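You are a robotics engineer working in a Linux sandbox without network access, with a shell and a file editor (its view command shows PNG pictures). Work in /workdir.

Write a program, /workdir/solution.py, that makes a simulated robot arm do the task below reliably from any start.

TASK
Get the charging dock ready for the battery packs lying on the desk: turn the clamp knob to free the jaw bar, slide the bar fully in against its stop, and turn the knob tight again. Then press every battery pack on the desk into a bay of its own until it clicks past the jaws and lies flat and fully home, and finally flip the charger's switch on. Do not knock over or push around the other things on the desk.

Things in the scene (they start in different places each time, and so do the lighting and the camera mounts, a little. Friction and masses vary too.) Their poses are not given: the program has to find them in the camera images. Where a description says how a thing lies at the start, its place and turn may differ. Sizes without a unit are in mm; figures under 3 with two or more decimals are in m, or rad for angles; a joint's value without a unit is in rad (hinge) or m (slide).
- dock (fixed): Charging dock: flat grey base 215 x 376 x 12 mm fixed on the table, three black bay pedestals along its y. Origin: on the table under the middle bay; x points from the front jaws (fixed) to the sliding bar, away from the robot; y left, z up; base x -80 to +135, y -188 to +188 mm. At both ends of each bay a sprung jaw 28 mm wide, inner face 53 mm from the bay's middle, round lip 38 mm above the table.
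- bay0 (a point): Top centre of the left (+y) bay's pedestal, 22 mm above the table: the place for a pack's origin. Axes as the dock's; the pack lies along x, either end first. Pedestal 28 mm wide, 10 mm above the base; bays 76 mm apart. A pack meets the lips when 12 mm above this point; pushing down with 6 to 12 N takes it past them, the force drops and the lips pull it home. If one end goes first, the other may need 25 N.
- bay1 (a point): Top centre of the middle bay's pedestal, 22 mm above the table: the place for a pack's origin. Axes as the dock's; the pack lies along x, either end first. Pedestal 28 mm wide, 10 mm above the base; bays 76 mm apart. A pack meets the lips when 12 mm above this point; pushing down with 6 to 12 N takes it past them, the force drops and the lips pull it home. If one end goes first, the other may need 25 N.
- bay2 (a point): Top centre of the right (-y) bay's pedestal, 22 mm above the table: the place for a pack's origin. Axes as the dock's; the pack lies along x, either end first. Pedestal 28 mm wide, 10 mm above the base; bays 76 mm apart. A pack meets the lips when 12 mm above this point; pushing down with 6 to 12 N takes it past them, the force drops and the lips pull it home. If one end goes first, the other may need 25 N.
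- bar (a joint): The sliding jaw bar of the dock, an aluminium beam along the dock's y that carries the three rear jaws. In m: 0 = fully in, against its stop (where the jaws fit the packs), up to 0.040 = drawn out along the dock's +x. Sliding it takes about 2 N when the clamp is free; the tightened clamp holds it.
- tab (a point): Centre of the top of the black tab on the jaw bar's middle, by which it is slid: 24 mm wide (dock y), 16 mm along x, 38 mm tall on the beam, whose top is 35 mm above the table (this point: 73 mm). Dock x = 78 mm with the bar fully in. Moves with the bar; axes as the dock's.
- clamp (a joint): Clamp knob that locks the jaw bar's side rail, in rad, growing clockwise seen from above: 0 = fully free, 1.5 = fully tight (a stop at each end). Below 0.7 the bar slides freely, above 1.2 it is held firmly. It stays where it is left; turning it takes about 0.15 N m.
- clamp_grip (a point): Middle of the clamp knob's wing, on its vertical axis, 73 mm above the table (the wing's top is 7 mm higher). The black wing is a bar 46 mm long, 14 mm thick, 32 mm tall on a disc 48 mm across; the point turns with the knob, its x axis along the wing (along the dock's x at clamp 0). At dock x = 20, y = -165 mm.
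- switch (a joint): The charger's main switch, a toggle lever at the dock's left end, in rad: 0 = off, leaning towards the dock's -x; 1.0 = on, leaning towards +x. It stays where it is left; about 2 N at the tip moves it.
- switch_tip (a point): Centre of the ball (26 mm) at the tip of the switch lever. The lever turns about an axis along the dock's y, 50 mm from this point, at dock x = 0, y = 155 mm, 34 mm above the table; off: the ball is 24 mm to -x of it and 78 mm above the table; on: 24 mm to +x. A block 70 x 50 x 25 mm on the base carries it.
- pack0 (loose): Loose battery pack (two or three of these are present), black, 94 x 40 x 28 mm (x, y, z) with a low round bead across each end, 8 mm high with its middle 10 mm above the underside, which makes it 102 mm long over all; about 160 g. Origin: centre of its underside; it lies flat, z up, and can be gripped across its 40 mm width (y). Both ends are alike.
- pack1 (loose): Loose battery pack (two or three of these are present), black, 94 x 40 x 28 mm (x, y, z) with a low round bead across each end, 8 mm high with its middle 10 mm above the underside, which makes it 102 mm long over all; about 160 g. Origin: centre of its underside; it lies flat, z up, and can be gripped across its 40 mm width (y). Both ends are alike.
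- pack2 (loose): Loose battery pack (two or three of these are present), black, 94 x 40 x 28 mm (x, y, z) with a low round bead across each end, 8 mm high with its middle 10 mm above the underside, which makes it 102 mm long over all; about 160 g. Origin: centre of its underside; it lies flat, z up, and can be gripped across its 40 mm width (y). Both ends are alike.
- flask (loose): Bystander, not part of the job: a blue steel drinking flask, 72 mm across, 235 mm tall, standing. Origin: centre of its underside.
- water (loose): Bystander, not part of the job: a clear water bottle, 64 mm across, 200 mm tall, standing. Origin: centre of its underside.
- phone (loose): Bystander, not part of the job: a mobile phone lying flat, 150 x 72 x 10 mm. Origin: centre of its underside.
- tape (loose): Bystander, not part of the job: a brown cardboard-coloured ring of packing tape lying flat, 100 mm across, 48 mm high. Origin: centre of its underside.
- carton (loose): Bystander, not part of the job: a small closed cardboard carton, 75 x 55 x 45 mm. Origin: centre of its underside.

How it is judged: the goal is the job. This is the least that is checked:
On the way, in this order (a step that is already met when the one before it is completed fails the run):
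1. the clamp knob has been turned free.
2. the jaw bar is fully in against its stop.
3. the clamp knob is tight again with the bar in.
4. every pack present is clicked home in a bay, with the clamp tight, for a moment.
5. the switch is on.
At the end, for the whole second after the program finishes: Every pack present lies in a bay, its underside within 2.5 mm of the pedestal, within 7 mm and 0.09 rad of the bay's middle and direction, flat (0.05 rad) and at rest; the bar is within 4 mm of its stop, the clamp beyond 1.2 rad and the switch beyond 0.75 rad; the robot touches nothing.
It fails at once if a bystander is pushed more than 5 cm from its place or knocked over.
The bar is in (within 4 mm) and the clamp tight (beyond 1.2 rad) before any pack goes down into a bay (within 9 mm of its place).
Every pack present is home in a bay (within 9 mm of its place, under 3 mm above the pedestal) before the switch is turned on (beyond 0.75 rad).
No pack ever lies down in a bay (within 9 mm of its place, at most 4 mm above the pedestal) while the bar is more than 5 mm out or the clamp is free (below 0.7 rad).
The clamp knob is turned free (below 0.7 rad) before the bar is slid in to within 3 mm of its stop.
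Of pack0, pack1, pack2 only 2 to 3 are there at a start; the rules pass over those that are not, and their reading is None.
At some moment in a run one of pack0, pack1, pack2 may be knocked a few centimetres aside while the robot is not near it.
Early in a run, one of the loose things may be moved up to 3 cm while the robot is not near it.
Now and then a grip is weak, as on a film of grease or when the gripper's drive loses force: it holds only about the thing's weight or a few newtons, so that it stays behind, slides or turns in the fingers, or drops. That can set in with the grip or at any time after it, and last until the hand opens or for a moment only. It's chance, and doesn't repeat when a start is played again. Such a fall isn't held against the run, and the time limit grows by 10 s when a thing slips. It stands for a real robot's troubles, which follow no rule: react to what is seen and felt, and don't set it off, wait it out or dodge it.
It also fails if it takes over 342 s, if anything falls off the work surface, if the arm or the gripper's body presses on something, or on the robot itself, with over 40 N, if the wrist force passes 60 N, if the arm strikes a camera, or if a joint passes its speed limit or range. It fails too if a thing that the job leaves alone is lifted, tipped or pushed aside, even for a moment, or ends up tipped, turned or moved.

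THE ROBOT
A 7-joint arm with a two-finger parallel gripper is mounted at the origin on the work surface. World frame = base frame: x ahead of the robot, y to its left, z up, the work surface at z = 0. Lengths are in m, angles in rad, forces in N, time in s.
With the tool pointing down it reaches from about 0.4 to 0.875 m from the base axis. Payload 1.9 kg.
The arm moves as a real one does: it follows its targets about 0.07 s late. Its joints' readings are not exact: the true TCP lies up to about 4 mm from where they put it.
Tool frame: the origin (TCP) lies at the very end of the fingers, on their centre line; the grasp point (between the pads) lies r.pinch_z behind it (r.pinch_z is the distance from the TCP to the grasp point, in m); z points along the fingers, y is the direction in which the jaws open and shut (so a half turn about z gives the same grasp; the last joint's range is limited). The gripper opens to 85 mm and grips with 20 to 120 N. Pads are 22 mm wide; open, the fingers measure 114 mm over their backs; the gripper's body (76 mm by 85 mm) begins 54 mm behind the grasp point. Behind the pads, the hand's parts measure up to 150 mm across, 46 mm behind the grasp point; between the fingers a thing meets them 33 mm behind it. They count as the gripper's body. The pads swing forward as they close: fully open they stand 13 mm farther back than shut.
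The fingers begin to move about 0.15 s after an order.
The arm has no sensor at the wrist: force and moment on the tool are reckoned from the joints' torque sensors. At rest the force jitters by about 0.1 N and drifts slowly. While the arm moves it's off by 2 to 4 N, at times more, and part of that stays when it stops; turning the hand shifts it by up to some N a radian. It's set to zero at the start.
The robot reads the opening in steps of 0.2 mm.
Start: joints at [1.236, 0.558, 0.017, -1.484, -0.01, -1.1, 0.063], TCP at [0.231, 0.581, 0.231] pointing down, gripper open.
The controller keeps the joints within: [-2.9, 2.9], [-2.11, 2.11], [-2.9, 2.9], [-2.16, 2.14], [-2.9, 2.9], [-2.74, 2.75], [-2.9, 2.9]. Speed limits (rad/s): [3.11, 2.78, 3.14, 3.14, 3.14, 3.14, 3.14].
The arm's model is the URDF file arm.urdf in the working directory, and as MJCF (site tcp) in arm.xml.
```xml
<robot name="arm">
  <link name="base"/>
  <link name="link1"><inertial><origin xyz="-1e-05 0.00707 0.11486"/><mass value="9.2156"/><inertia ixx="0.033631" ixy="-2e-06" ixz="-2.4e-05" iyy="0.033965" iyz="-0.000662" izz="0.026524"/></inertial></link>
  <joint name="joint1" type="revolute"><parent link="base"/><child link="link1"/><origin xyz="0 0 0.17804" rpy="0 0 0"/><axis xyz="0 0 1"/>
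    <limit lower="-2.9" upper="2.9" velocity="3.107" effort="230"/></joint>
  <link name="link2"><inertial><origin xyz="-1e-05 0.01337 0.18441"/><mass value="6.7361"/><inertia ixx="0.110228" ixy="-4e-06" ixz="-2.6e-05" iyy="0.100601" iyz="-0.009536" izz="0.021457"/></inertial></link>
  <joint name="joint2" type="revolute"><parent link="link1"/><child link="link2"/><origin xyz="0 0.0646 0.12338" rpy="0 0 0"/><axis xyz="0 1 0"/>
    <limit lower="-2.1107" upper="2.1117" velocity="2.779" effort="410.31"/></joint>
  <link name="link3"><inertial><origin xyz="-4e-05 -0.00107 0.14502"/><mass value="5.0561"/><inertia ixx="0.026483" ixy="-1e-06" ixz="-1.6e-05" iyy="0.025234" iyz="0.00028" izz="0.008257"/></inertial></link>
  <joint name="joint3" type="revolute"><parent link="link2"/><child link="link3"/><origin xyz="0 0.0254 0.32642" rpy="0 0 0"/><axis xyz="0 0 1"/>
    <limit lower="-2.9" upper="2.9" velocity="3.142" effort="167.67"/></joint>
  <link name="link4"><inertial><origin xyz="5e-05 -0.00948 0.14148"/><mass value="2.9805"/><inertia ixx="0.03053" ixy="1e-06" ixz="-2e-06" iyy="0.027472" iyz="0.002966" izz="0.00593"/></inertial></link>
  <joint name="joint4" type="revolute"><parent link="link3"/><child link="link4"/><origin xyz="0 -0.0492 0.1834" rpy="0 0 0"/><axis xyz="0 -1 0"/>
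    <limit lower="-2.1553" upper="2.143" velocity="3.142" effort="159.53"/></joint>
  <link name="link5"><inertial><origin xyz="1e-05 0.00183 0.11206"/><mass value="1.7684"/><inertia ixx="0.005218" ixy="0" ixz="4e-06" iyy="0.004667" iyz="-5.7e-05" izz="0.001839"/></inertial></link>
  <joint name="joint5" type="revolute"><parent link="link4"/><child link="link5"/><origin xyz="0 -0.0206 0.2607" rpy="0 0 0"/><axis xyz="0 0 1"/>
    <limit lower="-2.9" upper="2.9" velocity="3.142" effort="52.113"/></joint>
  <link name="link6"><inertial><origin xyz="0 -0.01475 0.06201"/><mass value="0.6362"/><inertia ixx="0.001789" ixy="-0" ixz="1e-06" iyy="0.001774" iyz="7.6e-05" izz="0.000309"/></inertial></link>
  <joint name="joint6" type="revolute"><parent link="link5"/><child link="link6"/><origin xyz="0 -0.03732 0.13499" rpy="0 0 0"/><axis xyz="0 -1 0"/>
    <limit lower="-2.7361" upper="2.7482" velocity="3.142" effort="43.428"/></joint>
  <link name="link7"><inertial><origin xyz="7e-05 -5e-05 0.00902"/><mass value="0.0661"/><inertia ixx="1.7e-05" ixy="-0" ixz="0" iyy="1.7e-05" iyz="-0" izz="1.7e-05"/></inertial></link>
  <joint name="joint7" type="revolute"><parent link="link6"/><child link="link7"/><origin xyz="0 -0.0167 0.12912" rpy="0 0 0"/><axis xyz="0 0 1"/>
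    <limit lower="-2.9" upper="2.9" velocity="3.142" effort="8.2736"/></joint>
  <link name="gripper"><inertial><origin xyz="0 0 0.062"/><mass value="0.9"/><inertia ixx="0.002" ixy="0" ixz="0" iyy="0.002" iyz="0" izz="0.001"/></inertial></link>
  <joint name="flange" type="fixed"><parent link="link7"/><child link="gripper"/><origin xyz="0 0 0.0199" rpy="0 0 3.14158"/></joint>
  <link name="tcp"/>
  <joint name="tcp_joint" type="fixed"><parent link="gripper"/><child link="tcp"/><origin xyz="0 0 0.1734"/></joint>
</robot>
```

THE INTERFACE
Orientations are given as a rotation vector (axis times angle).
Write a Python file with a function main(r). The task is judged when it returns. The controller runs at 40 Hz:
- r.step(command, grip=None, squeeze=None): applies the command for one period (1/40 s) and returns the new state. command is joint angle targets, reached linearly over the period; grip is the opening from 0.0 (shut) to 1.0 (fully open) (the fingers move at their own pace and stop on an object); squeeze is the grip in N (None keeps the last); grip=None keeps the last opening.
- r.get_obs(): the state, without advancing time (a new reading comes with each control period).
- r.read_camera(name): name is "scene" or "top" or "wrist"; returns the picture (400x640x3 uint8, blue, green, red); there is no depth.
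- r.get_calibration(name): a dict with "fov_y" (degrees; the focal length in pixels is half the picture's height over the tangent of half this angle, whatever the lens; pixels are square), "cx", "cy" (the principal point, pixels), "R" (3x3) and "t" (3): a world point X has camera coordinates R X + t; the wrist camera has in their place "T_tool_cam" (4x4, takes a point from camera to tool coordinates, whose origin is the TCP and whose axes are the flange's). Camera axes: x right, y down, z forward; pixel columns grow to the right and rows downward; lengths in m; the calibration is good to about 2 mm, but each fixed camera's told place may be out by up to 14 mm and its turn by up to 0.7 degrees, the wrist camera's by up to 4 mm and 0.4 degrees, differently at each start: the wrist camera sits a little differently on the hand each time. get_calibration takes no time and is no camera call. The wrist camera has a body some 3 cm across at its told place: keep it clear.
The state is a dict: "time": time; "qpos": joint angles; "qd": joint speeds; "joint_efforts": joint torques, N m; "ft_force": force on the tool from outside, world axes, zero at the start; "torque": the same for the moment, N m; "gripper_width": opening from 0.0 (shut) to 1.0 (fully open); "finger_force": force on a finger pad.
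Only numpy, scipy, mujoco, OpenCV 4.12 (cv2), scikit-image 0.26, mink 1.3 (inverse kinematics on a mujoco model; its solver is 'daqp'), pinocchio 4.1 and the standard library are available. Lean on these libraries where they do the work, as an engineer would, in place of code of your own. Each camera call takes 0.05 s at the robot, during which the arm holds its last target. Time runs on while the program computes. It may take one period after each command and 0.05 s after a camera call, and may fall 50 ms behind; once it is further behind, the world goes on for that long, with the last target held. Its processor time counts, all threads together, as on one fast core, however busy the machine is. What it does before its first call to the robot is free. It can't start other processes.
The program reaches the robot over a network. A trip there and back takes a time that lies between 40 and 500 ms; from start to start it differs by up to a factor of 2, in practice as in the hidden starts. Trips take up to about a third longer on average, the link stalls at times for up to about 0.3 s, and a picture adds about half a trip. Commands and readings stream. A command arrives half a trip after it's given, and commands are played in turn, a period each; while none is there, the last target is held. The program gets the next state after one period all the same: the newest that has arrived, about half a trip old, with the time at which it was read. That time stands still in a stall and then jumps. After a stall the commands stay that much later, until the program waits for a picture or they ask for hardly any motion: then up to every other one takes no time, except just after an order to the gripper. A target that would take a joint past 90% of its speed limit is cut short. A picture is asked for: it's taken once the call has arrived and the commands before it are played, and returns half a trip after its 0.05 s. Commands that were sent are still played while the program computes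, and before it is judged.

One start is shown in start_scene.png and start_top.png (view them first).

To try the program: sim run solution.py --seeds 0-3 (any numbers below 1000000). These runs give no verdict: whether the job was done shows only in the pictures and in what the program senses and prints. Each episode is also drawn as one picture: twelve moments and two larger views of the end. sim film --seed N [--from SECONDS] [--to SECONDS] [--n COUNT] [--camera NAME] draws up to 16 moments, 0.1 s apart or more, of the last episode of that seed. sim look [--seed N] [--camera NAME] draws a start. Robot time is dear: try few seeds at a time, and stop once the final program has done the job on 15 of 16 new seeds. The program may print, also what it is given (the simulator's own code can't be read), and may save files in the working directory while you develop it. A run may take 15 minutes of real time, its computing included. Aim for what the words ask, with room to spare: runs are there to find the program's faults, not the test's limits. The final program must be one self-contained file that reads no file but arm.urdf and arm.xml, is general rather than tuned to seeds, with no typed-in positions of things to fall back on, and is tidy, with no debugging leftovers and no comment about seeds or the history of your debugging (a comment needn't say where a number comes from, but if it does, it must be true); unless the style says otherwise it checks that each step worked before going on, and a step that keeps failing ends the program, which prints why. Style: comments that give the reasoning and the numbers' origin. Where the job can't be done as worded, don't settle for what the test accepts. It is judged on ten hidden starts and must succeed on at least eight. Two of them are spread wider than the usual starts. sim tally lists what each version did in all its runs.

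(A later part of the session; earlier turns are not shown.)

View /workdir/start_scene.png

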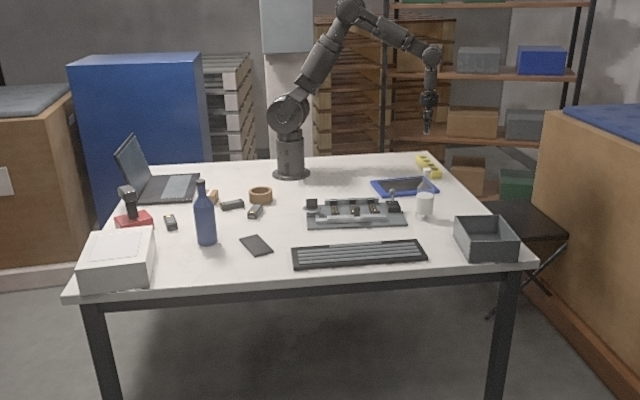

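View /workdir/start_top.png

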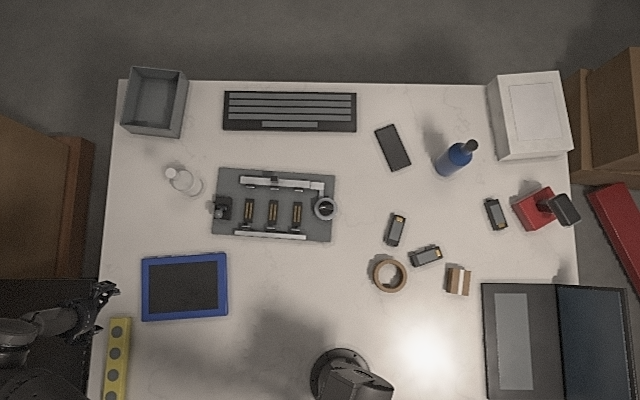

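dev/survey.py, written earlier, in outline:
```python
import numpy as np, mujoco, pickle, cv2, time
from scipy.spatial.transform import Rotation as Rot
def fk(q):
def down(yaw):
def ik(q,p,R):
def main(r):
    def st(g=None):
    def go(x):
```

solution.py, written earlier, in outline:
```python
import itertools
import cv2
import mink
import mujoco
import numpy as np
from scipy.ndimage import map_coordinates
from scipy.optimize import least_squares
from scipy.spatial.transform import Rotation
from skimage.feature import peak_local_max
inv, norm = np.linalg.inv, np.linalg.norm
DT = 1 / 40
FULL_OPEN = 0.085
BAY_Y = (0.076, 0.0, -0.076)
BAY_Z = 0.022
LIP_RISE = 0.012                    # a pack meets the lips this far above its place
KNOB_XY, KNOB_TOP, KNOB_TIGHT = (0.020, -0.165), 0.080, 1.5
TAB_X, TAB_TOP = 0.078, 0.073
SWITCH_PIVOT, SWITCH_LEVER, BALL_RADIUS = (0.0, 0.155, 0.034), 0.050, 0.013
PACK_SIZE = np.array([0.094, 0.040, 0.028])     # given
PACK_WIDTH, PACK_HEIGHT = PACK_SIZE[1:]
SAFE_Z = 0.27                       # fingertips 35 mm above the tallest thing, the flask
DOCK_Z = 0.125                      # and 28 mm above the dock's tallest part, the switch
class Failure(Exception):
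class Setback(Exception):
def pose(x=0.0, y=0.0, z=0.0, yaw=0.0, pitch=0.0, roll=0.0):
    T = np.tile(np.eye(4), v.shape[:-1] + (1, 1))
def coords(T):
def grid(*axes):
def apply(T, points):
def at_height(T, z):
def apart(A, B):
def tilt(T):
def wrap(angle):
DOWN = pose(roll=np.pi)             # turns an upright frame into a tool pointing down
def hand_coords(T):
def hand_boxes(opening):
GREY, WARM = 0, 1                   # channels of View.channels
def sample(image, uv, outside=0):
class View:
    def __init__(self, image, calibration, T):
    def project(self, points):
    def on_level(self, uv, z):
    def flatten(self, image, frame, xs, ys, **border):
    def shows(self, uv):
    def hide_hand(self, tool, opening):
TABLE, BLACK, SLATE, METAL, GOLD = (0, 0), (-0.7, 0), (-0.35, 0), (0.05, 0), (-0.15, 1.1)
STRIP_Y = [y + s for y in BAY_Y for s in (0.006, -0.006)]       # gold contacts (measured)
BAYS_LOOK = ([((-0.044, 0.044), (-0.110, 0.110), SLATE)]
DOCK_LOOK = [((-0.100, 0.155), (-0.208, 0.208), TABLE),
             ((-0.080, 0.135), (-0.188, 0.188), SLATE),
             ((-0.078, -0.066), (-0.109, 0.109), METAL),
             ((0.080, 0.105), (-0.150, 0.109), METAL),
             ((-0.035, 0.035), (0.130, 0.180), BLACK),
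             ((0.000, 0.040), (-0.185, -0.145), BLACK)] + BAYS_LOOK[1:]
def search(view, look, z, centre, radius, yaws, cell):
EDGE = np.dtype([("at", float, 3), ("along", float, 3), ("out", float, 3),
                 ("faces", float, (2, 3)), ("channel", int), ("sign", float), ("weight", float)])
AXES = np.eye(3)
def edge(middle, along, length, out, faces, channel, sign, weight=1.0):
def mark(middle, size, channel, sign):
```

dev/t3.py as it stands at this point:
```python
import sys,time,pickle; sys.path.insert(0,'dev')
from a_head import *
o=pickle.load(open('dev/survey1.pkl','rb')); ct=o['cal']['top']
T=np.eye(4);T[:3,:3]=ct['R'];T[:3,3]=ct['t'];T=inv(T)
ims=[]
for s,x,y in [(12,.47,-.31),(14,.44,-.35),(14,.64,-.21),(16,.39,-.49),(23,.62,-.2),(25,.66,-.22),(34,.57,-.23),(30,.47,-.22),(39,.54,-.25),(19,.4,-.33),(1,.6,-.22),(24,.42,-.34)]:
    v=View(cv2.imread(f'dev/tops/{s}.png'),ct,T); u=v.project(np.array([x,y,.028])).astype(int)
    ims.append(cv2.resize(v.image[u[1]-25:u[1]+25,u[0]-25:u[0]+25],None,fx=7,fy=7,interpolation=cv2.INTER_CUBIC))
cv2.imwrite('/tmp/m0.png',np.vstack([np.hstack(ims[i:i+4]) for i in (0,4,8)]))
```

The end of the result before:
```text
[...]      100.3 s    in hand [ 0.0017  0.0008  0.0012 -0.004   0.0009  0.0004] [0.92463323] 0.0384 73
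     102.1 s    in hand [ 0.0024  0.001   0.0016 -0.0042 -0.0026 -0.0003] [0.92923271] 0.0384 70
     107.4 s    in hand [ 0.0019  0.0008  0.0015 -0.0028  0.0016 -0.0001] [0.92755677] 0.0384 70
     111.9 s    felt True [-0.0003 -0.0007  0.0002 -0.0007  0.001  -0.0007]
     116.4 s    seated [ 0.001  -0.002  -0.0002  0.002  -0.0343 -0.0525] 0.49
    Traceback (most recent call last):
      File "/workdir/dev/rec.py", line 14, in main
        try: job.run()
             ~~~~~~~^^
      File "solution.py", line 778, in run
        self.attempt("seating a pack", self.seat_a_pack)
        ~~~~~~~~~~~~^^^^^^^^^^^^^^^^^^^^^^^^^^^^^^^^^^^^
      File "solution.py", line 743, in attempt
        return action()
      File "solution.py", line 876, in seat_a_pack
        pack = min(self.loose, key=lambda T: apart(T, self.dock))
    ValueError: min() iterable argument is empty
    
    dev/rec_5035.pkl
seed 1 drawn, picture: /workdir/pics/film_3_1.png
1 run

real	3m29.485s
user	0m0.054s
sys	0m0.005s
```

View /workdir/pics/film_3_1.png

```bash
cd /workdir; cat > dev/an.py <<'E'
import sys,pickle,numpy as np,cv2; sys.path[:0]=['dev','.']
from survey import fk
import solution as S
np.set_printoptions(precision=1,suppress=True,linewidth=170)
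def load(n): return pickle.load(open(f'dev/rec_{n}.pkl','rb'))
def trace(o,a,b,k=3):
    D=np.linalg.inv(o['dock'])
    for q,g,s in [l for l in o['log'] if a<=l[2]['time']<=b][::k]:
        c=S.coords(D@fk(q)@S.DOWN); m=S.coords(D@fk(s['qpos'])@S.DOWN)
        print(f"{s['time']:.2f}",c[:3]*1e3,m[:3]*1e3,f"{m[3]:.2f}",D[:3,:3]@s['ft_force'],f"Mz {s['torque'][2]:.2f} w {s['gripper_width']*85:.1f} ff {s['finger_force']:.0f}")
def sheet(o,idx,fn='/tmp/m0.png',w=3):
    im=[cv2.putText(o['pics'][i][1].copy(),f"{i} {o['pics'][i][2]['time']:.1f}",(5,20),0,.7,(0,0,255),2) for i in idx]
    while len(im)%w: im.append(im[0]*0)
    cv2.imwrite(fn,np.vstack([np.hstack(im[i:i+w]) for i in range(0,len(im),w)]))
def view(o,i):
    n,im,s=o['pics'][i]; T=fk(s['qpos']); v=S.View(im,o['cal']['wrist'],T@o['mount']); v.hide_hand(T,s['gripper_width']*.085); return v
E
python -c "
import sys; sys.path.insert(0,'dev')
from an import *
o=load(5035)
print([(round(l[2]['time'],1),int(np.linalg.norm(l[2]['ft_force']))) for l in o['log'][::4] if np.linalg.norm(l[2]['ft_force'])>14])
trace(o,16.5,21,6);print();trace(o,26,30,5);print();trace(o,50.5,52.5,5);print();trace(o,59.5,63,3);print();trace(o,84,87,4)
sheet(o,range(6,30),w=4)"
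```

View /tmp/m0.png

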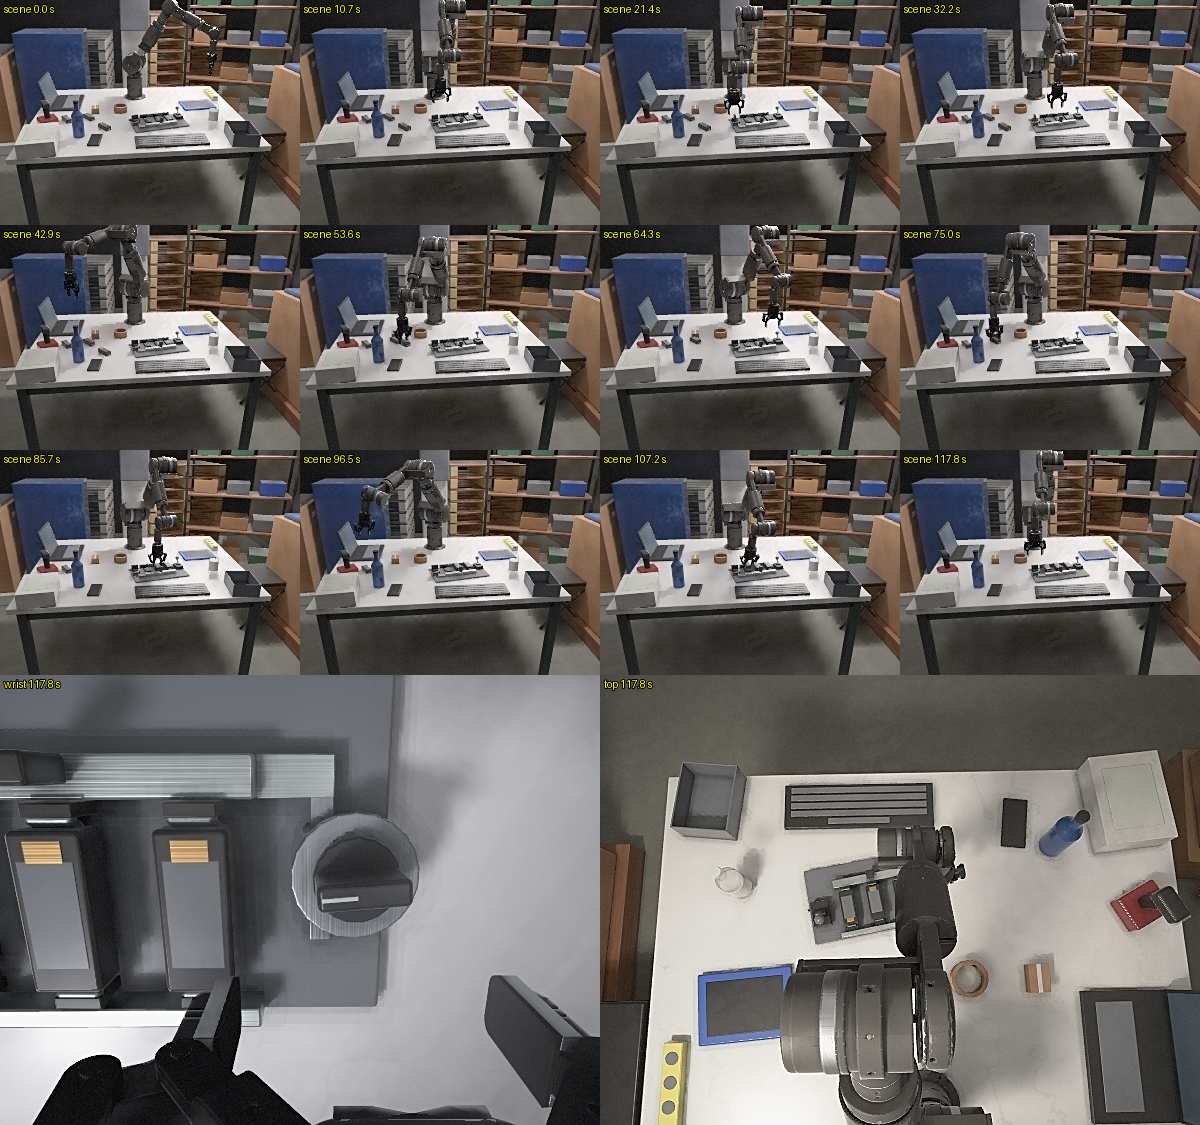

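```text
[(29.2, 14), (37.2, 28), (37.3, 23), (37.4, 28), (37.5, 26), (37.6, 24), (37.7, 23), (37.8, 22), (37.9, 25), (38.0, 25), (38.1, 24), (38.2, 24), (38.3, 24), (38.4, 24), (38.5, 24), (51.3, 17), (51.4, 25), (51.5, 25), (51.6, 25), (51.9, 25), (52.0, 25), (52.1, 25), (61.7, 14), (61.8, 24), (61.9, 39), (62.0, 44), (62.1, 44), (62.2, 44), (62.3, 44), (62.4, 44), (75.5, 54), (75.6, 38), (75.7, 38), (75.8, 38), (76.1, 38), (76.2, 38), (76.3, 38), (85.9, 15), (86.0, 24), (86.1, 39), (86.2, 52), (86.3, 56), (86.4, 56), (86.5, 56), (99.8, 22), (100.0, 21), (100.0, 22), (100.5, 22), (100.6, 22), (100.7, 22), (100.8, 21), (111.4, 20), (111.5, 28), (111.6, 35), (111.7, 35), (111.8, 35), (111.9, 35), (112.0, 35), (112.1, 35)]
16.51 [  20.2 -165.8   65.8] [  22.5 -165.5   84.8] -1.39 [-5.9  5.3  0.9] Mz -0.53 w 36.0 ff 0
16.66 [  20.2 -165.8   58.7] [  20.6 -166.4   68.8] -1.39 [-5.8  5.8  0.5] Mz -0.53 w 36.0 ff 0
16.80 [  20.2 -165.8   58. ] [  19.5 -166.6   58.5] -1.39 [-6.   5.4  0.1] Mz -0.55 w 36.0 ff 0
16.96 [  20.2 -165.8   58. ] [  19.6 -166.9   57. ] -1.39 [-5.6  6.2 -0.1] Mz -0.53 w 36.0 ff 0
17.10 [  20.2 -165.8   58. ] [  19.6 -166.5   56.9] -1.39 [-5.4  6.3  0.3] Mz -0.50 w 36.0 ff 0
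17.25 [  20.2 -165.8   58. ] [  19.6 -166.5   56.9] -1.39 [-5.4  6.5  0.3] Mz -0.51 w 36.0 ff 0
17.41 [  20.2 -165.8   58. ] [  19.6 -166.4   56.9] -1.39 [-5.4  6.4  0.1] Mz -0.50 w 36.0 ff 0
17.56 [  20.2 -165.8   58. ] [  19.6 -166.4   56.9] -1.39 [-5.4  6.4  0.2] Mz -0.50 w 36.0 ff 0
17.71 [  20.2 -165.8   58. ] [  19.6 -166.4   56.9] -1.39 [-5.4  6.4  0.1] Mz -0.50 w 36.0 ff 0
17.86 [  20.2 -165.8   58. ] [  20.  -165.8   57.5] -1.39 [-4.9  6.8  1. ] Mz -0.46 w 36.0 ff 0
18.01 [  20.2 -165.8   58. ] [  20.2 -165.6   58. ] -1.39 [-5.8  6.4  0.3] Mz -0.55 w 36.0 ff 0
18.16 [  20.2 -165.8   58. ] [  20.2 -165.6   58. ] -1.39 [-5.9  6.3  0.3] Mz -0.55 w 36.0 ff 0
18.30 [  20.2 -165.8   58. ] [  20.3 -165.5   58. ] -1.39 [-5.8  6.3  0.3] Mz -0.54 w 36.0 ff 0
18.46 [  20.2 -165.8   58. ] [  20.2 -165.6   58. ] -1.39 [-5.9  6.1  0.8] Mz -0.57 w 14.0 ff 1
18.60 [  20.2 -165.8   58. ] [  20.2 -165.6   58.1] -1.39 [-8.1  9.4  1.6] Mz -0.38 w 13.4 ff 28
18.76 [  20.2 -165.8   58. ] [  20.2 -165.6   58.1] -1.39 [-8.   9.2  1.9] Mz -0.38 w 13.4 ff 28
18.91 [  20.2 -165.8   58. ] [  20.2 -165.6   58.1] -1.39 [-8.   9.2  1.9] Mz -0.38 w 13.4 ff 28
19.06 [  20.2 -165.8   58. ] [  20.2 -165.6   58.1] -1.38 [-7.9  8.4  1.3] Mz -0.56 w 13.4 ff 28
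19.20 [  20.2 -165.8   58. ] [  20.1 -165.5   58.2] -1.30 [-1.7  1.6 -7.4] Mz -0.52 w 13.4 ff 27
19.36 [  20.2 -165.8   58. ] [  20.2 -165.4   58.2] -1.11 [-0.9 -2.2 -9.9] Mz -0.41 w 13.4 ff 27
19.51 [  20.2 -165.8   58. ] [  20.3 -165.3   58.2] -0.86 [ -0.3  -4.  -12.6] Mz -0.40 w 13.4 ff 26
19.66 [  20.2 -165.8   58. ] [  20.4 -165.2   58.2] -0.59 [ -0.   -2.  -11.2] Mz -0.29 w 13.4 ff 26
19.81 [  20.2 -165.8   58. ] [  20.5 -165.1   58.2] -0.34 [  1.3  -1.  -11.6] Mz -0.26 w 13.4 ff 26
19.95 [  20.2 -165.8   58. ] [  20.5 -165.1   58.2] -0.19 [  2.8   0.8 -11. ] Mz -0.17 w 13.4 ff 26
20.11 [  20.2 -165.8   58. ] [  20.5 -165.1   58.2] -0.11 [  3.2   1.7 -11.6] Mz -0.14 w 13.4 ff 26
20.26 [  20.2 -165.8   58. ] [  20.5 -165.1   58.2] -0.10 [  2.8   1.7 -11.1] Mz -0.18 w 13.4 ff 26
20.41 [  20.2 -165.8   58. ] [  20.5 -165.1   58.2] -0.10 [  2.9   1.7 -11.2] Mz -0.17 w 13.4 ff 26
20.56 [  20.2 -165.8   58. ] [  20.5 -165.1   58.2] -0.10 [  2.8   1.6 -11.2] Mz -0.18 w 13.4 ff 26
20.71 [  20.2 -165.8   58. ] [  20.4 -165.2   58.3] -0.10 [-4.1 -0.2  0.7] Mz -0.13 w 27.8 ff 0
20.84 [  20.2 -165.8   58. ] [  20.4 -165.1   58.2] -0.10 [-4.5 -0.2  0.3] Mz -0.16 w 47.6 ff 0
21.00 [  20.2 -165.8   58. ] [  20.4 -165.    58.2] -0.10 [-4.3 -0.   0. ] Mz -0.12 w 59.9 ff 0

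26.01 [93.8  0.  51. ] [93.5 -0.  50. ] 0.00 [-3.1  1.1 -0.2] Mz 0.01 w 44.0 ff 0
26.14 [93.8  0.  51. ] [93.5 -0.  50. ] 0.00 [-3.3  0.8 -0.4] Mz -0.00 w 44.0 ff 0
26.27 [93.8  0.  51. ] [93.5 -0.1 50. ] 0.00 [-3.2  1.  -0.3] Mz 0.00 w 44.0 ff 0
26.39 [93.8  0.  51. ] [93.5 -0.1 50. ] 0.00 [-3.2  0.9 -0.5] Mz -0.01 w 44.0 ff 0
26.52 [93.8  0.  51. ] [93.7 -0.1 50.7] 0.00 [-3.3  0.4 -0.7] Mz -0.05 w 44.0 ff 0
26.63 [93.8  0.  51. ] [93.9 -0.  51.1] 0.00 [-3.5  0.5 -0.3] Mz -0.04 w 44.0 ff 0
26.76 [93.8  0.  51. ] [93.9 -0.  51.1] 0.00 [-3.5  0.3 -0.2] Mz -0.05 w 44.0 ff 0
26.80 [93.8  0.  51. ] [93.9 -0.  51.1] 0.00 [-3.5  0.2 -0.2] Mz -0.06 w 44.0 ff 0
27.02 [93.8  0.  51. ] [93.9 -0.  51.1] 0.00 [-3.5  0.4 -0.4] Mz -0.06 w 29.6 ff 0
27.13 [93.8  0.  51. ] [93.9 -0.3 51.2] 0.00 [-3.4  0.3  0.7] Mz -0.08 w 23.4 ff 22
27.27 [93.8  0.  51. ] [93.9 -0.3 51.2] 0.00 [-3.5  0.4 -0.3] Mz -0.08 w 23.4 ff 22
27.39 [93.8  0.  51. ] [93.9 -0.3 51.2] 0.00 [-3.5  0.5 -0.3] Mz -0.08 w 23.4 ff 22
27.51 [92.2  0.  51. ] [93.9 -0.3 51.2] 0.00 [-3.4  0.5 -0.2] Mz -0.09 w 23.4 ff 22
27.64 [87.5  0.  51. ] [93.8 -0.3 51.2] 0.00 [0.6 1.3 3.4] Mz -0.05 w 23.4 ff 23
27.76 [82.3  0.  51. ] [90.2 -0.3 51.2] 0.00 [-0.3  2.7  3.2] Mz -0.05 w 23.4 ff 22
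27.89 [80.1  0.  51. ] [83.6 -0.3 51.2] 0.00 [-0.   2.6 -3.7] Mz -0.09 w 23.4 ff 22
28.02 [80.  0. 51.] [79.9 -0.3 51.2] 0.00 [-1.1  0.8 -3.5] Mz -0.15 w 23.4 ff 22
28.13 [80.  0. 51.] [79.6 -0.3 51.2] 0.00 [-0.4  0.  -2.7] Mz -0.09 w 23.4 ff 22
28.25 [79.8  0.  51. ] [79.6 -0.3 51.2] 0.00 [-0.2 -0.6 -2.7] Mz -0.08 w 23.4 ff 22
28.35 [79.1  0.  51. ] [79.6 -0.3 51.2] 0.00 [-0.1 -1.2 -2.4] Mz -0.05 w 23.4 ff 22
28.51 [78.5  0.  51. ] [79.6 -0.3 51.2] 0.00 [-2.1 -2.  -1.1] Mz -0.06 w 23.4 ff 22
28.64 [77.9  0.  51. ] [79.6 -0.3 51.2] 0.00 [-0.1 -1.5  3.6] Mz -0.04 w 23.4 ff 23
28.76 [77.3  0.  51. ] [79.2 -0.3 51.2] 0.00 [ 2.3 -0.5  0.3] Mz -0.02 w 23.4 ff 22
28.88 [76.7  0.  51. ] [79.2 -0.3 51.2] 0.00 [ 5.5 -0.2 -2.1] Mz -0.00 w 23.4 ff 22
29.01 [76.1  0.  51. ] [79.2 -0.3 51.2] 0.00 [ 8.4  0.  -3.9] Mz 0.01 w 23.4 ff 22
29.13 [76.6 -0.1 51.1] [79.2 -0.3 51.2] 0.00 [11.2  0.4 -6.2] Mz 0.05 w 23.4 ff 21
29.27 [79.2 -0.3 51.2] [79.2 -0.3 51.2] 0.00 [12.4  0.2 -8.6] Mz 0.03 w 23.4 ff 21
29.39 [79.2 -0.3 51.2] [79.2 -0.3 51.2] 0.00 [ 7.4  0.2 -6. ] Mz 0.01 w 23.4 ff 21
29.51 [79.2 -0.3 51.2] [79.1 -0.2 51.2] 0.00 [-1.5  1.4  0.6] Mz 0.00 w 26.9 ff 0
29.64 [79.2 -0.3 51.2] [79.1 -0.3 51.2] 0.00 [-2.7  0.8  0.4] Mz -0.01 w 46.5 ff 0
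29.77 [79.2 -0.3 51.2] [79.  -0.3 51.2] 0.00 [-2.8  0.7  0. ] Mz -0.02 w 59.9 ff 0
29.88 [79.2 -0.3 52.4] [78.5 -0.3 51.2] 0.00 [-3.1  0.6 -0.3] Mz -0.03 w 60.1 ff 0

50.51 [   8.6 -367.8   10.1] [   8.1 -368.    15.3] 0.49 [-2.3 -0.6  1.6] Mz -0.01 w 60.1 ff 0
50.64 [   8.6 -367.8    8.9] [   8.1 -368.    10.2] 0.49 [-2.  -1.2  0.1] Mz -0.07 w 60.1 ff 0
50.77 [   8.6 -367.8    8.8] [   8.2 -368.1    8.7] 0.49 [-1.4 -0.8  0.6] Mz -0.04 w 60.1 ff 0
50.88 [   8.6 -367.8    8.8] [   8.3 -368.1    8.7] 0.49 [-1.3 -0.5  0.8] Mz -0.01 w 60.1 ff 0
51.02 [   8.6 -367.8    8.8] [   8.3 -368.1    8.7] 0.49 [-1.2 -0.3  0.8] Mz 0.00 w 60.1 ff 0
51.14 [   8.6 -367.8    8.8] [   8.3 -368.1    8.7] 0.49 [-1.2 -0.4  0.5] Mz 0.01 w 53.0 ff 0
51.27 [   8.6 -367.8    8.8] [   8.4 -368.2    8.9] 0.49 [-6.6  4.9 42.9] Mz 0.00 w 38.4 ff 76
51.38 [   8.6 -367.8    8.8] [   8.4 -368.2    9. ] 0.49 [-4.9  2.9 25.2] Mz 0.01 w 38.4 ff 74
51.51 [   8.6 -367.8    8.8] [   8.4 -368.2    9. ] 0.49 [-5.   2.9 25.2] Mz 0.01 w 38.4 ff 74
51.89 [   8.6 -367.8    8.8] [   8.4 -368.2    9. ] 0.49 [-4.9  3.  25.1] Mz 0.03 w 38.4 ff 74
52.02 [   8.6 -367.8    9.8] [   8.4 -368.2    9. ] 0.49 [-5.   3.  25.1] Mz 0.00 w 38.4 ff 74
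52.13 [   8.6 -367.8   17.7] [   8.4 -368.2    9. ] 0.49 [-4.9  2.9 25.2] Mz 0.01 w 38.4 ff 74
52.26 [   8.6 -367.8   33.2] [   7.9 -367.8   10.3] 0.49 [-1.8 -1.  -2.2] Mz -0.03 w 38.4 ff 70
52.38 [   8.6 -367.8   51.5] [   5.1 -366.3   22.3] 0.49 [-1.5  0.  -2.8] Mz 0.02 w 38.4 ff 70

59.51 [ 0.  76.  46.8] [-0.1 75.7 48. ] 0.00 [-2.6  0.2 -1.4] Mz -0.05 w 38.4 ff 70
59.58 [ 0.  76.  46.2] [-0.  75.8 47.5] 0.00 [-2.7  0.5 -1.5] Mz -0.02 w 38.4 ff 70
59.65 [ 0.  76.  45.6] [ 0.1 75.8 46.9] 0.00 [-2.8  0.7 -1.8] Mz -0.01 w 38.4 ff 70
59.73 [ 0. 76. 45.] [ 0.2 75.8 46.4] 0.00 [-3.7  0.8 -2.1] Mz -0.02 w 38.4 ff 70
59.80 [ 0.  76.  44.4] [ 0.4 75.9 45.8] 0.00 [-3.9  1.  -1.9] Mz -0.01 w 38.4 ff 70
59.88 [ 0.  76.  43.8] [ 0.5 75.9 45.2] 0.00 [-3.1  0.7 -2.2] Mz -0.02 w 38.4 ff 70
59.96 [ 0.  76.  43.2] [ 0.6 75.9 44.7] 0.00 [-3.4  0.4 -2.2] Mz -0.03 w 38.4 ff 70
60.03 [ 0.  76.  42.6] [-0.1 75.8 43.8] 0.00 [-4.9  0.1 -2.4] Mz -0.11 w 38.4 ff 70
60.10 [ 0. 76. 42.] [-0.4 75.7 43.2] 0.00 [-5.   0.6 -2.3] Mz -0.07 w 38.4 ff 70
60.17 [ 0.  76.  41.4] [-0.3 75.7 42.6] 0.00 [-5.7  0.6  3.5] Mz -0.06 w 38.4 ff 71
60.25 [ 0.  76.  40.8] [-0.1 75.7 42.3] 0.00 [-5.8  0.2  7.7] Mz -0.07 w 38.4 ff 71
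60.33 [ 0.  76.  40.2] [ 0.1 75.8 41.9] 0.00 [-5.2 -0.2  8.2] Mz -0.09 w 38.4 ff 71
60.40 [ 0.  76.  39.6] [ 0.2 75.8 41.5] 0.00 [-5.7  0.3  8.2] Mz -0.07 w 38.4 ff 71
60.47 [ 0. 76. 39.] [ 0.3 75.8 41. ] 0.00 [-6.3 -0.3  7.7] Mz -0.13 w 38.4 ff 71
60.55 [ 0.  76.  38.4] [ 0.4 75.8 40.3] 0.00 [-6.4  0.2  6.8] Mz -0.09 w 38.4 ff 71
60.62 [ 0.  76.  37.8] [ 0.4 75.9 39.7] 0.00 [-5.8  0.2  5.7] Mz -0.08 w 38.4 ff 71
60.70 [ 0.  76.  37.2] [ 0.5 75.9 39.1] 0.00 [-5.3 -0.   5.1] Mz -0.09 w 38.4 ff 71
60.77 [ 0.  76.  36.6] [ 0.5 75.9 38.5] 0.00 [-6.3  0.5  4.1] Mz -0.05 w 38.4 ff 71
60.85 [ 0. 76. 36.] [ 0.4 75.9 37.7] 0.00 [-5.1  1.2  2.2] Mz -0.03 w 38.4 ff 71
60.93 [ 0.  76.  35.4] [-0.  75.8 36.6] 0.00 [-3.7  1.1  1. ] Mz -0.00 w 38.4 ff 71
61.01 [ 0.  76.  34.8] [-0.  75.8 35.9] 0.00 [-3.6  0.9  0.3] Mz 0.00 w 38.4 ff 71
61.08 [ 0.  76.  34.2] [-0.1 75.8 35.3] 0.00 [-4.1  0.7 -1.2] Mz -0.05 w 38.4 ff 71
61.15 [ 0.  76.  33.6] [-0.1 75.8 34.7] 0.00 [-4.2  0.5 -2. ] Mz -0.08 w 38.4 ff 70
61.23 [ 0. 76. 33.] [-0.1 75.8 34. ] 0.00 [-3.6  1.  -3.4] Mz -0.02 w 38.4 ff 71
61.29 [ 0.  76.  32.4] [-0.1 75.8 33.6] 0.00 [-3.7  0.6 -4.2] Mz -0.05 w 38.4 ff 71
61.38 [ 0.  76.  31.8] [-0.  75.8 32.9] 0.00 [-3.7  0.3 -4.9] Mz -0.07 w 38.4 ff 71
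61.45 [ 0.  76.  31.2] [-0.  75.8 32.3] 0.00 [-3.7  0.1 -5.5] Mz -0.09 w 38.4 ff 71
61.52 [ 0.  76.  30.6] [-0.  75.8 31.8] 0.00 [-4.3  0.  -5.2] Mz -0.11 w 38.4 ff 71
61.61 [ 0. 76. 30.] [ 0.2 75.8 31.2] 0.00 [-2.5  0.5 -4.1] Mz -0.04 w 38.4 ff 71
61.67 [ 0.  76.  29.4] [ 0.1 75.8 30.9] 0.00 [-6.9  1.5 11.2] Mz 0.00 w 38.4 ff 73
61.76 [ 0.  76.  28.8] [ 0.1 75.8 30.9] 0.00 [-8.   1.9 17.8] Mz -0.01 w 38.4 ff 73
61.82 [ 0.  76.  28.4] [ 0.1 75.8 30.8] 0.00 [-8.9  2.1 25.2] Mz -0.02 w 38.4 ff 74
61.90 [ 0.1 75.8 30.2] [ 0.1 75.8 30.8] 0.00 [-12.5   2.5  37.5] Mz -0.01 w 38.4 ff 76
61.98 [ 0.1 75.8 30.9] [ 0.1 75.8 30.8] 0.00 [-13.2   2.8  42.5] Mz -0.02 w 38.4 ff 76
62.05 [ 0.1 75.8 30.9] [ 0.1 75.8 30.8] 0.00 [-13.3   2.7  42.6] Mz -0.03 w 38.4 ff 76
62.12 [ 0.1 75.8 30.9] [ 0.1 75.8 30.8] 0.00 [-13.2   2.7  42.6] Mz -0.01 w 38.4 ff 76
62.21 [ 0.1 75.8 30.9] [ 0.1 75.8 30.8] 0.00 [-13.2   2.7  42.6] Mz -0.02 w 38.4 ff 76
62.28 [ 0.1 75.8 30.9] [ 0.1 75.8 30.8] 0.00 [-13.2   2.8  42.6] Mz -0.01 w 38.4 ff 76
62.35 [ 0.1 75.8 30.9] [ 0.1 75.8 30.8] 0.00 [-13.2   2.8  42.6] Mz -0.01 w 38.4 ff 76
62.42 [ 0.1 75.8 30.9] [ 0.1 75.8 30.8] 0.00 [-13.2   2.7  42.6] Mz -0.03 w 38.4 ff 76
62.51 [ 0.1 75.8 30.9] [-0.2 75.7 30.3] 0.00 [-5.7  0.2 -1.8] Mz -0.07 w 41.8 ff 0
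62.58 [ 0.1 75.8 30.9] [-0.1 75.7 30.4] 0.00 [-4.6 -0.1 -0. ] Mz -0.09 w 49.7 ff 0
62.66 [ 0.1 75.8 30.9] [-0.  75.8 30.5] 0.00 [-3.5  0.5  0.4] Mz -0.05 w 50.0 ff 0
62.73 [ 0.1 75.8 33.3] [-0.  75.8 30.5] 0.00 [-3.4  0.1  0.2] Mz -0.06 w 50.0 ff 0
62.80 [ 0.1 75.8 41.5] [-0.  75.8 30.5] 0.00 [-3.3 -0.1 -0.1] Mz -0.10 w 50.0 ff 0
62.88 [ 0.1 75.8 56.1] [-0.1 75.8 30.5] 0.00 [-2.9 -0.2 -1.1] Mz -0.10 w 50.0 ff 0
62.96 [ 0.1 75.8 74.7] [-3.2 75.  34.8] 0.00 [-2.9  0.5 -1.8] Mz -0.01 w 50.0 ff 0

84.03 [ 0.   0.  42.6] [ 0.1 -0.1 44.5] 0.00 [-3.5  0.7 -0.7] Mz -0.03 w 38.4 ff 70
84.12 [ 0.   0.  41.8] [-0.2 -0.1 43.6] 0.00 [-3.7  0.8 -1.2] Mz -0.01 w 38.4 ff 70
84.22 [ 0.  0. 41.] [-0.1 -0.1 42.9] 0.00 [-3.8  1.  -1.1] Mz -0.02 w 38.4 ff 70
84.33 [ 0.   0.  40.2] [ 0.  -0.1 42.2] 0.00 [-5.1  0.8  3. ] Mz -0.01 w 38.4 ff 71
84.42 [ 0.   0.  39.4] [ 0.1 -0.1 41.7] 0.00 [-6.5  0.6  7.6] Mz -0.01 w 38.4 ff 71
84.53 [ 0.   0.  38.6] [ 0.1 -0.1 41. ] 0.00 [-8.   0.5  7. ] Mz -0.05 w 38.4 ff 71
84.62 [ 0.   0.  37.8] [ 0.2 -0.1 40.3] 0.00 [-8.2  0.7  8. ] Mz -0.04 w 38.4 ff 71
84.71 [ 0.  0. 37.] [ 0.4 -0.1 39.7] 0.00 [-7.8  1.1  8.8] Mz 0.01 w 38.4 ff 71
84.83 [ 0.   0.  36.2] [ 0.2 -0.1 38.7] 0.00 [-7.2  1.3  6.8] Mz -0.00 w 38.4 ff 71
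84.92 [ 0.   0.  35.4] [-0.3 -0.2 37.7] 0.00 [-6.4  0.9  5.5] Mz -0.02 w 38.4 ff 71
85.03 [ 0.   0.  34.6] [-0.3 -0.2 36.7] 0.00 [-5.7  1.   3.6] Mz 0.00 w 38.4 ff 71
85.12 [ 0.   0.  33.8] [-0.3 -0.1 35.7] 0.00 [-5.4  0.3  1.6] Mz -0.05 w 38.4 ff 71
85.22 [ 0.  0. 33.] [-0.3 -0.2 34.7] 0.00 [-5.4  1.5 -0.6] Mz 0.05 w 38.4 ff 71
85.32 [ 0.   0.  32.2] [-0.3 -0.2 33.9] 0.00 [-6.   1.  -1.6] Mz 0.01 w 38.4 ff 71
85.42 [ 0.   0.  31.4] [-0.3 -0.1 33.1] 0.00 [-6.3  0.7 -3. ] Mz -0.03 w 38.4 ff 71
85.52 [ 0.   0.  30.6] [-0.3 -0.1 32.3] 0.00 [-6.   0.4 -4. ] Mz -0.05 w 38.4 ff 71
85.62 [ 0.   0.  29.8] [-0.2 -0.1 31.6] 0.00 [-6.2  0.3 -5.4] Mz -0.07 w 38.4 ff 71
85.72 [ 0.  0. 29.] [-0.2 -0.1 30.8] 0.00 [-6.6  1.  -5.4] Mz -0.02 w 38.4 ff 71
85.82 [ 0.   0.  28.2] [-0.5 -0.2 30. ] 0.00 [-8.4  0.4 -1.8] Mz -0.05 w 38.4 ff 71
85.92 [ 0.   0.  27.4] [-0.6 -0.2 29.8] 0.00 [-11.8   2.1  16. ] Mz -0.03 w 38.4 ff 73
86.03 [-0. -0. 27.] [-0.5 -0.2 29.8] 0.00 [-15.5   2.8  29.2] Mz -0.04 w 38.4 ff 75
86.12 [-0. -0. 27.] [-0.5 -0.2 29.7] 0.00 [-17.1   3.8  42.1] Mz -0.06 w 38.4 ff 76
86.22 [-0. -0. 27.] [-0.5 -0.2 29.7] 0.00 [-20.3   4.6  52.3] Mz -0.03 w 38.4 ff 78
86.31 [-0. -0. 27.] [-0.5 -0.2 29.7] 0.00 [-20.3   4.7  52.2] Mz -0.02 w 38.4 ff 78
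86.42 [-0. -0. 27.] [-0.5 -0.2 29.7] 0.00 [-20.4   4.7  52.2] Mz -0.03 w 38.4 ff 78
86.53 [-0. -0. 27.] [-0.6 -0.2 29.6] 0.00 [-14.9   2.2  23.9] Mz -0.03 w 39.0 ff 47
86.62 [-0. -0. 27.] [ 1.8  0.  28.2] 0.00 [-3.8 -0.3 -0.6] Mz -0.09 w 49.7 ff 0
86.72 [ 0.   0.  27.3] [ 1.3  0.  27.3] 0.00 [-3.7  0.6  0.3] Mz -0.04 w 50.0 ff 0
86.83 [ 0.   0.  33.8] [ 1.2  0.  27.1] 0.00 [-3.5  0.4  0.1] Mz -0.04 w 50.0 ff 0
86.92 [ 0.   0.  51.1] [ 0.9 -0.  27.1] 0.00 [-3.1  1.  -0.1] Mz -0.04 w 50.0 ff 0
```

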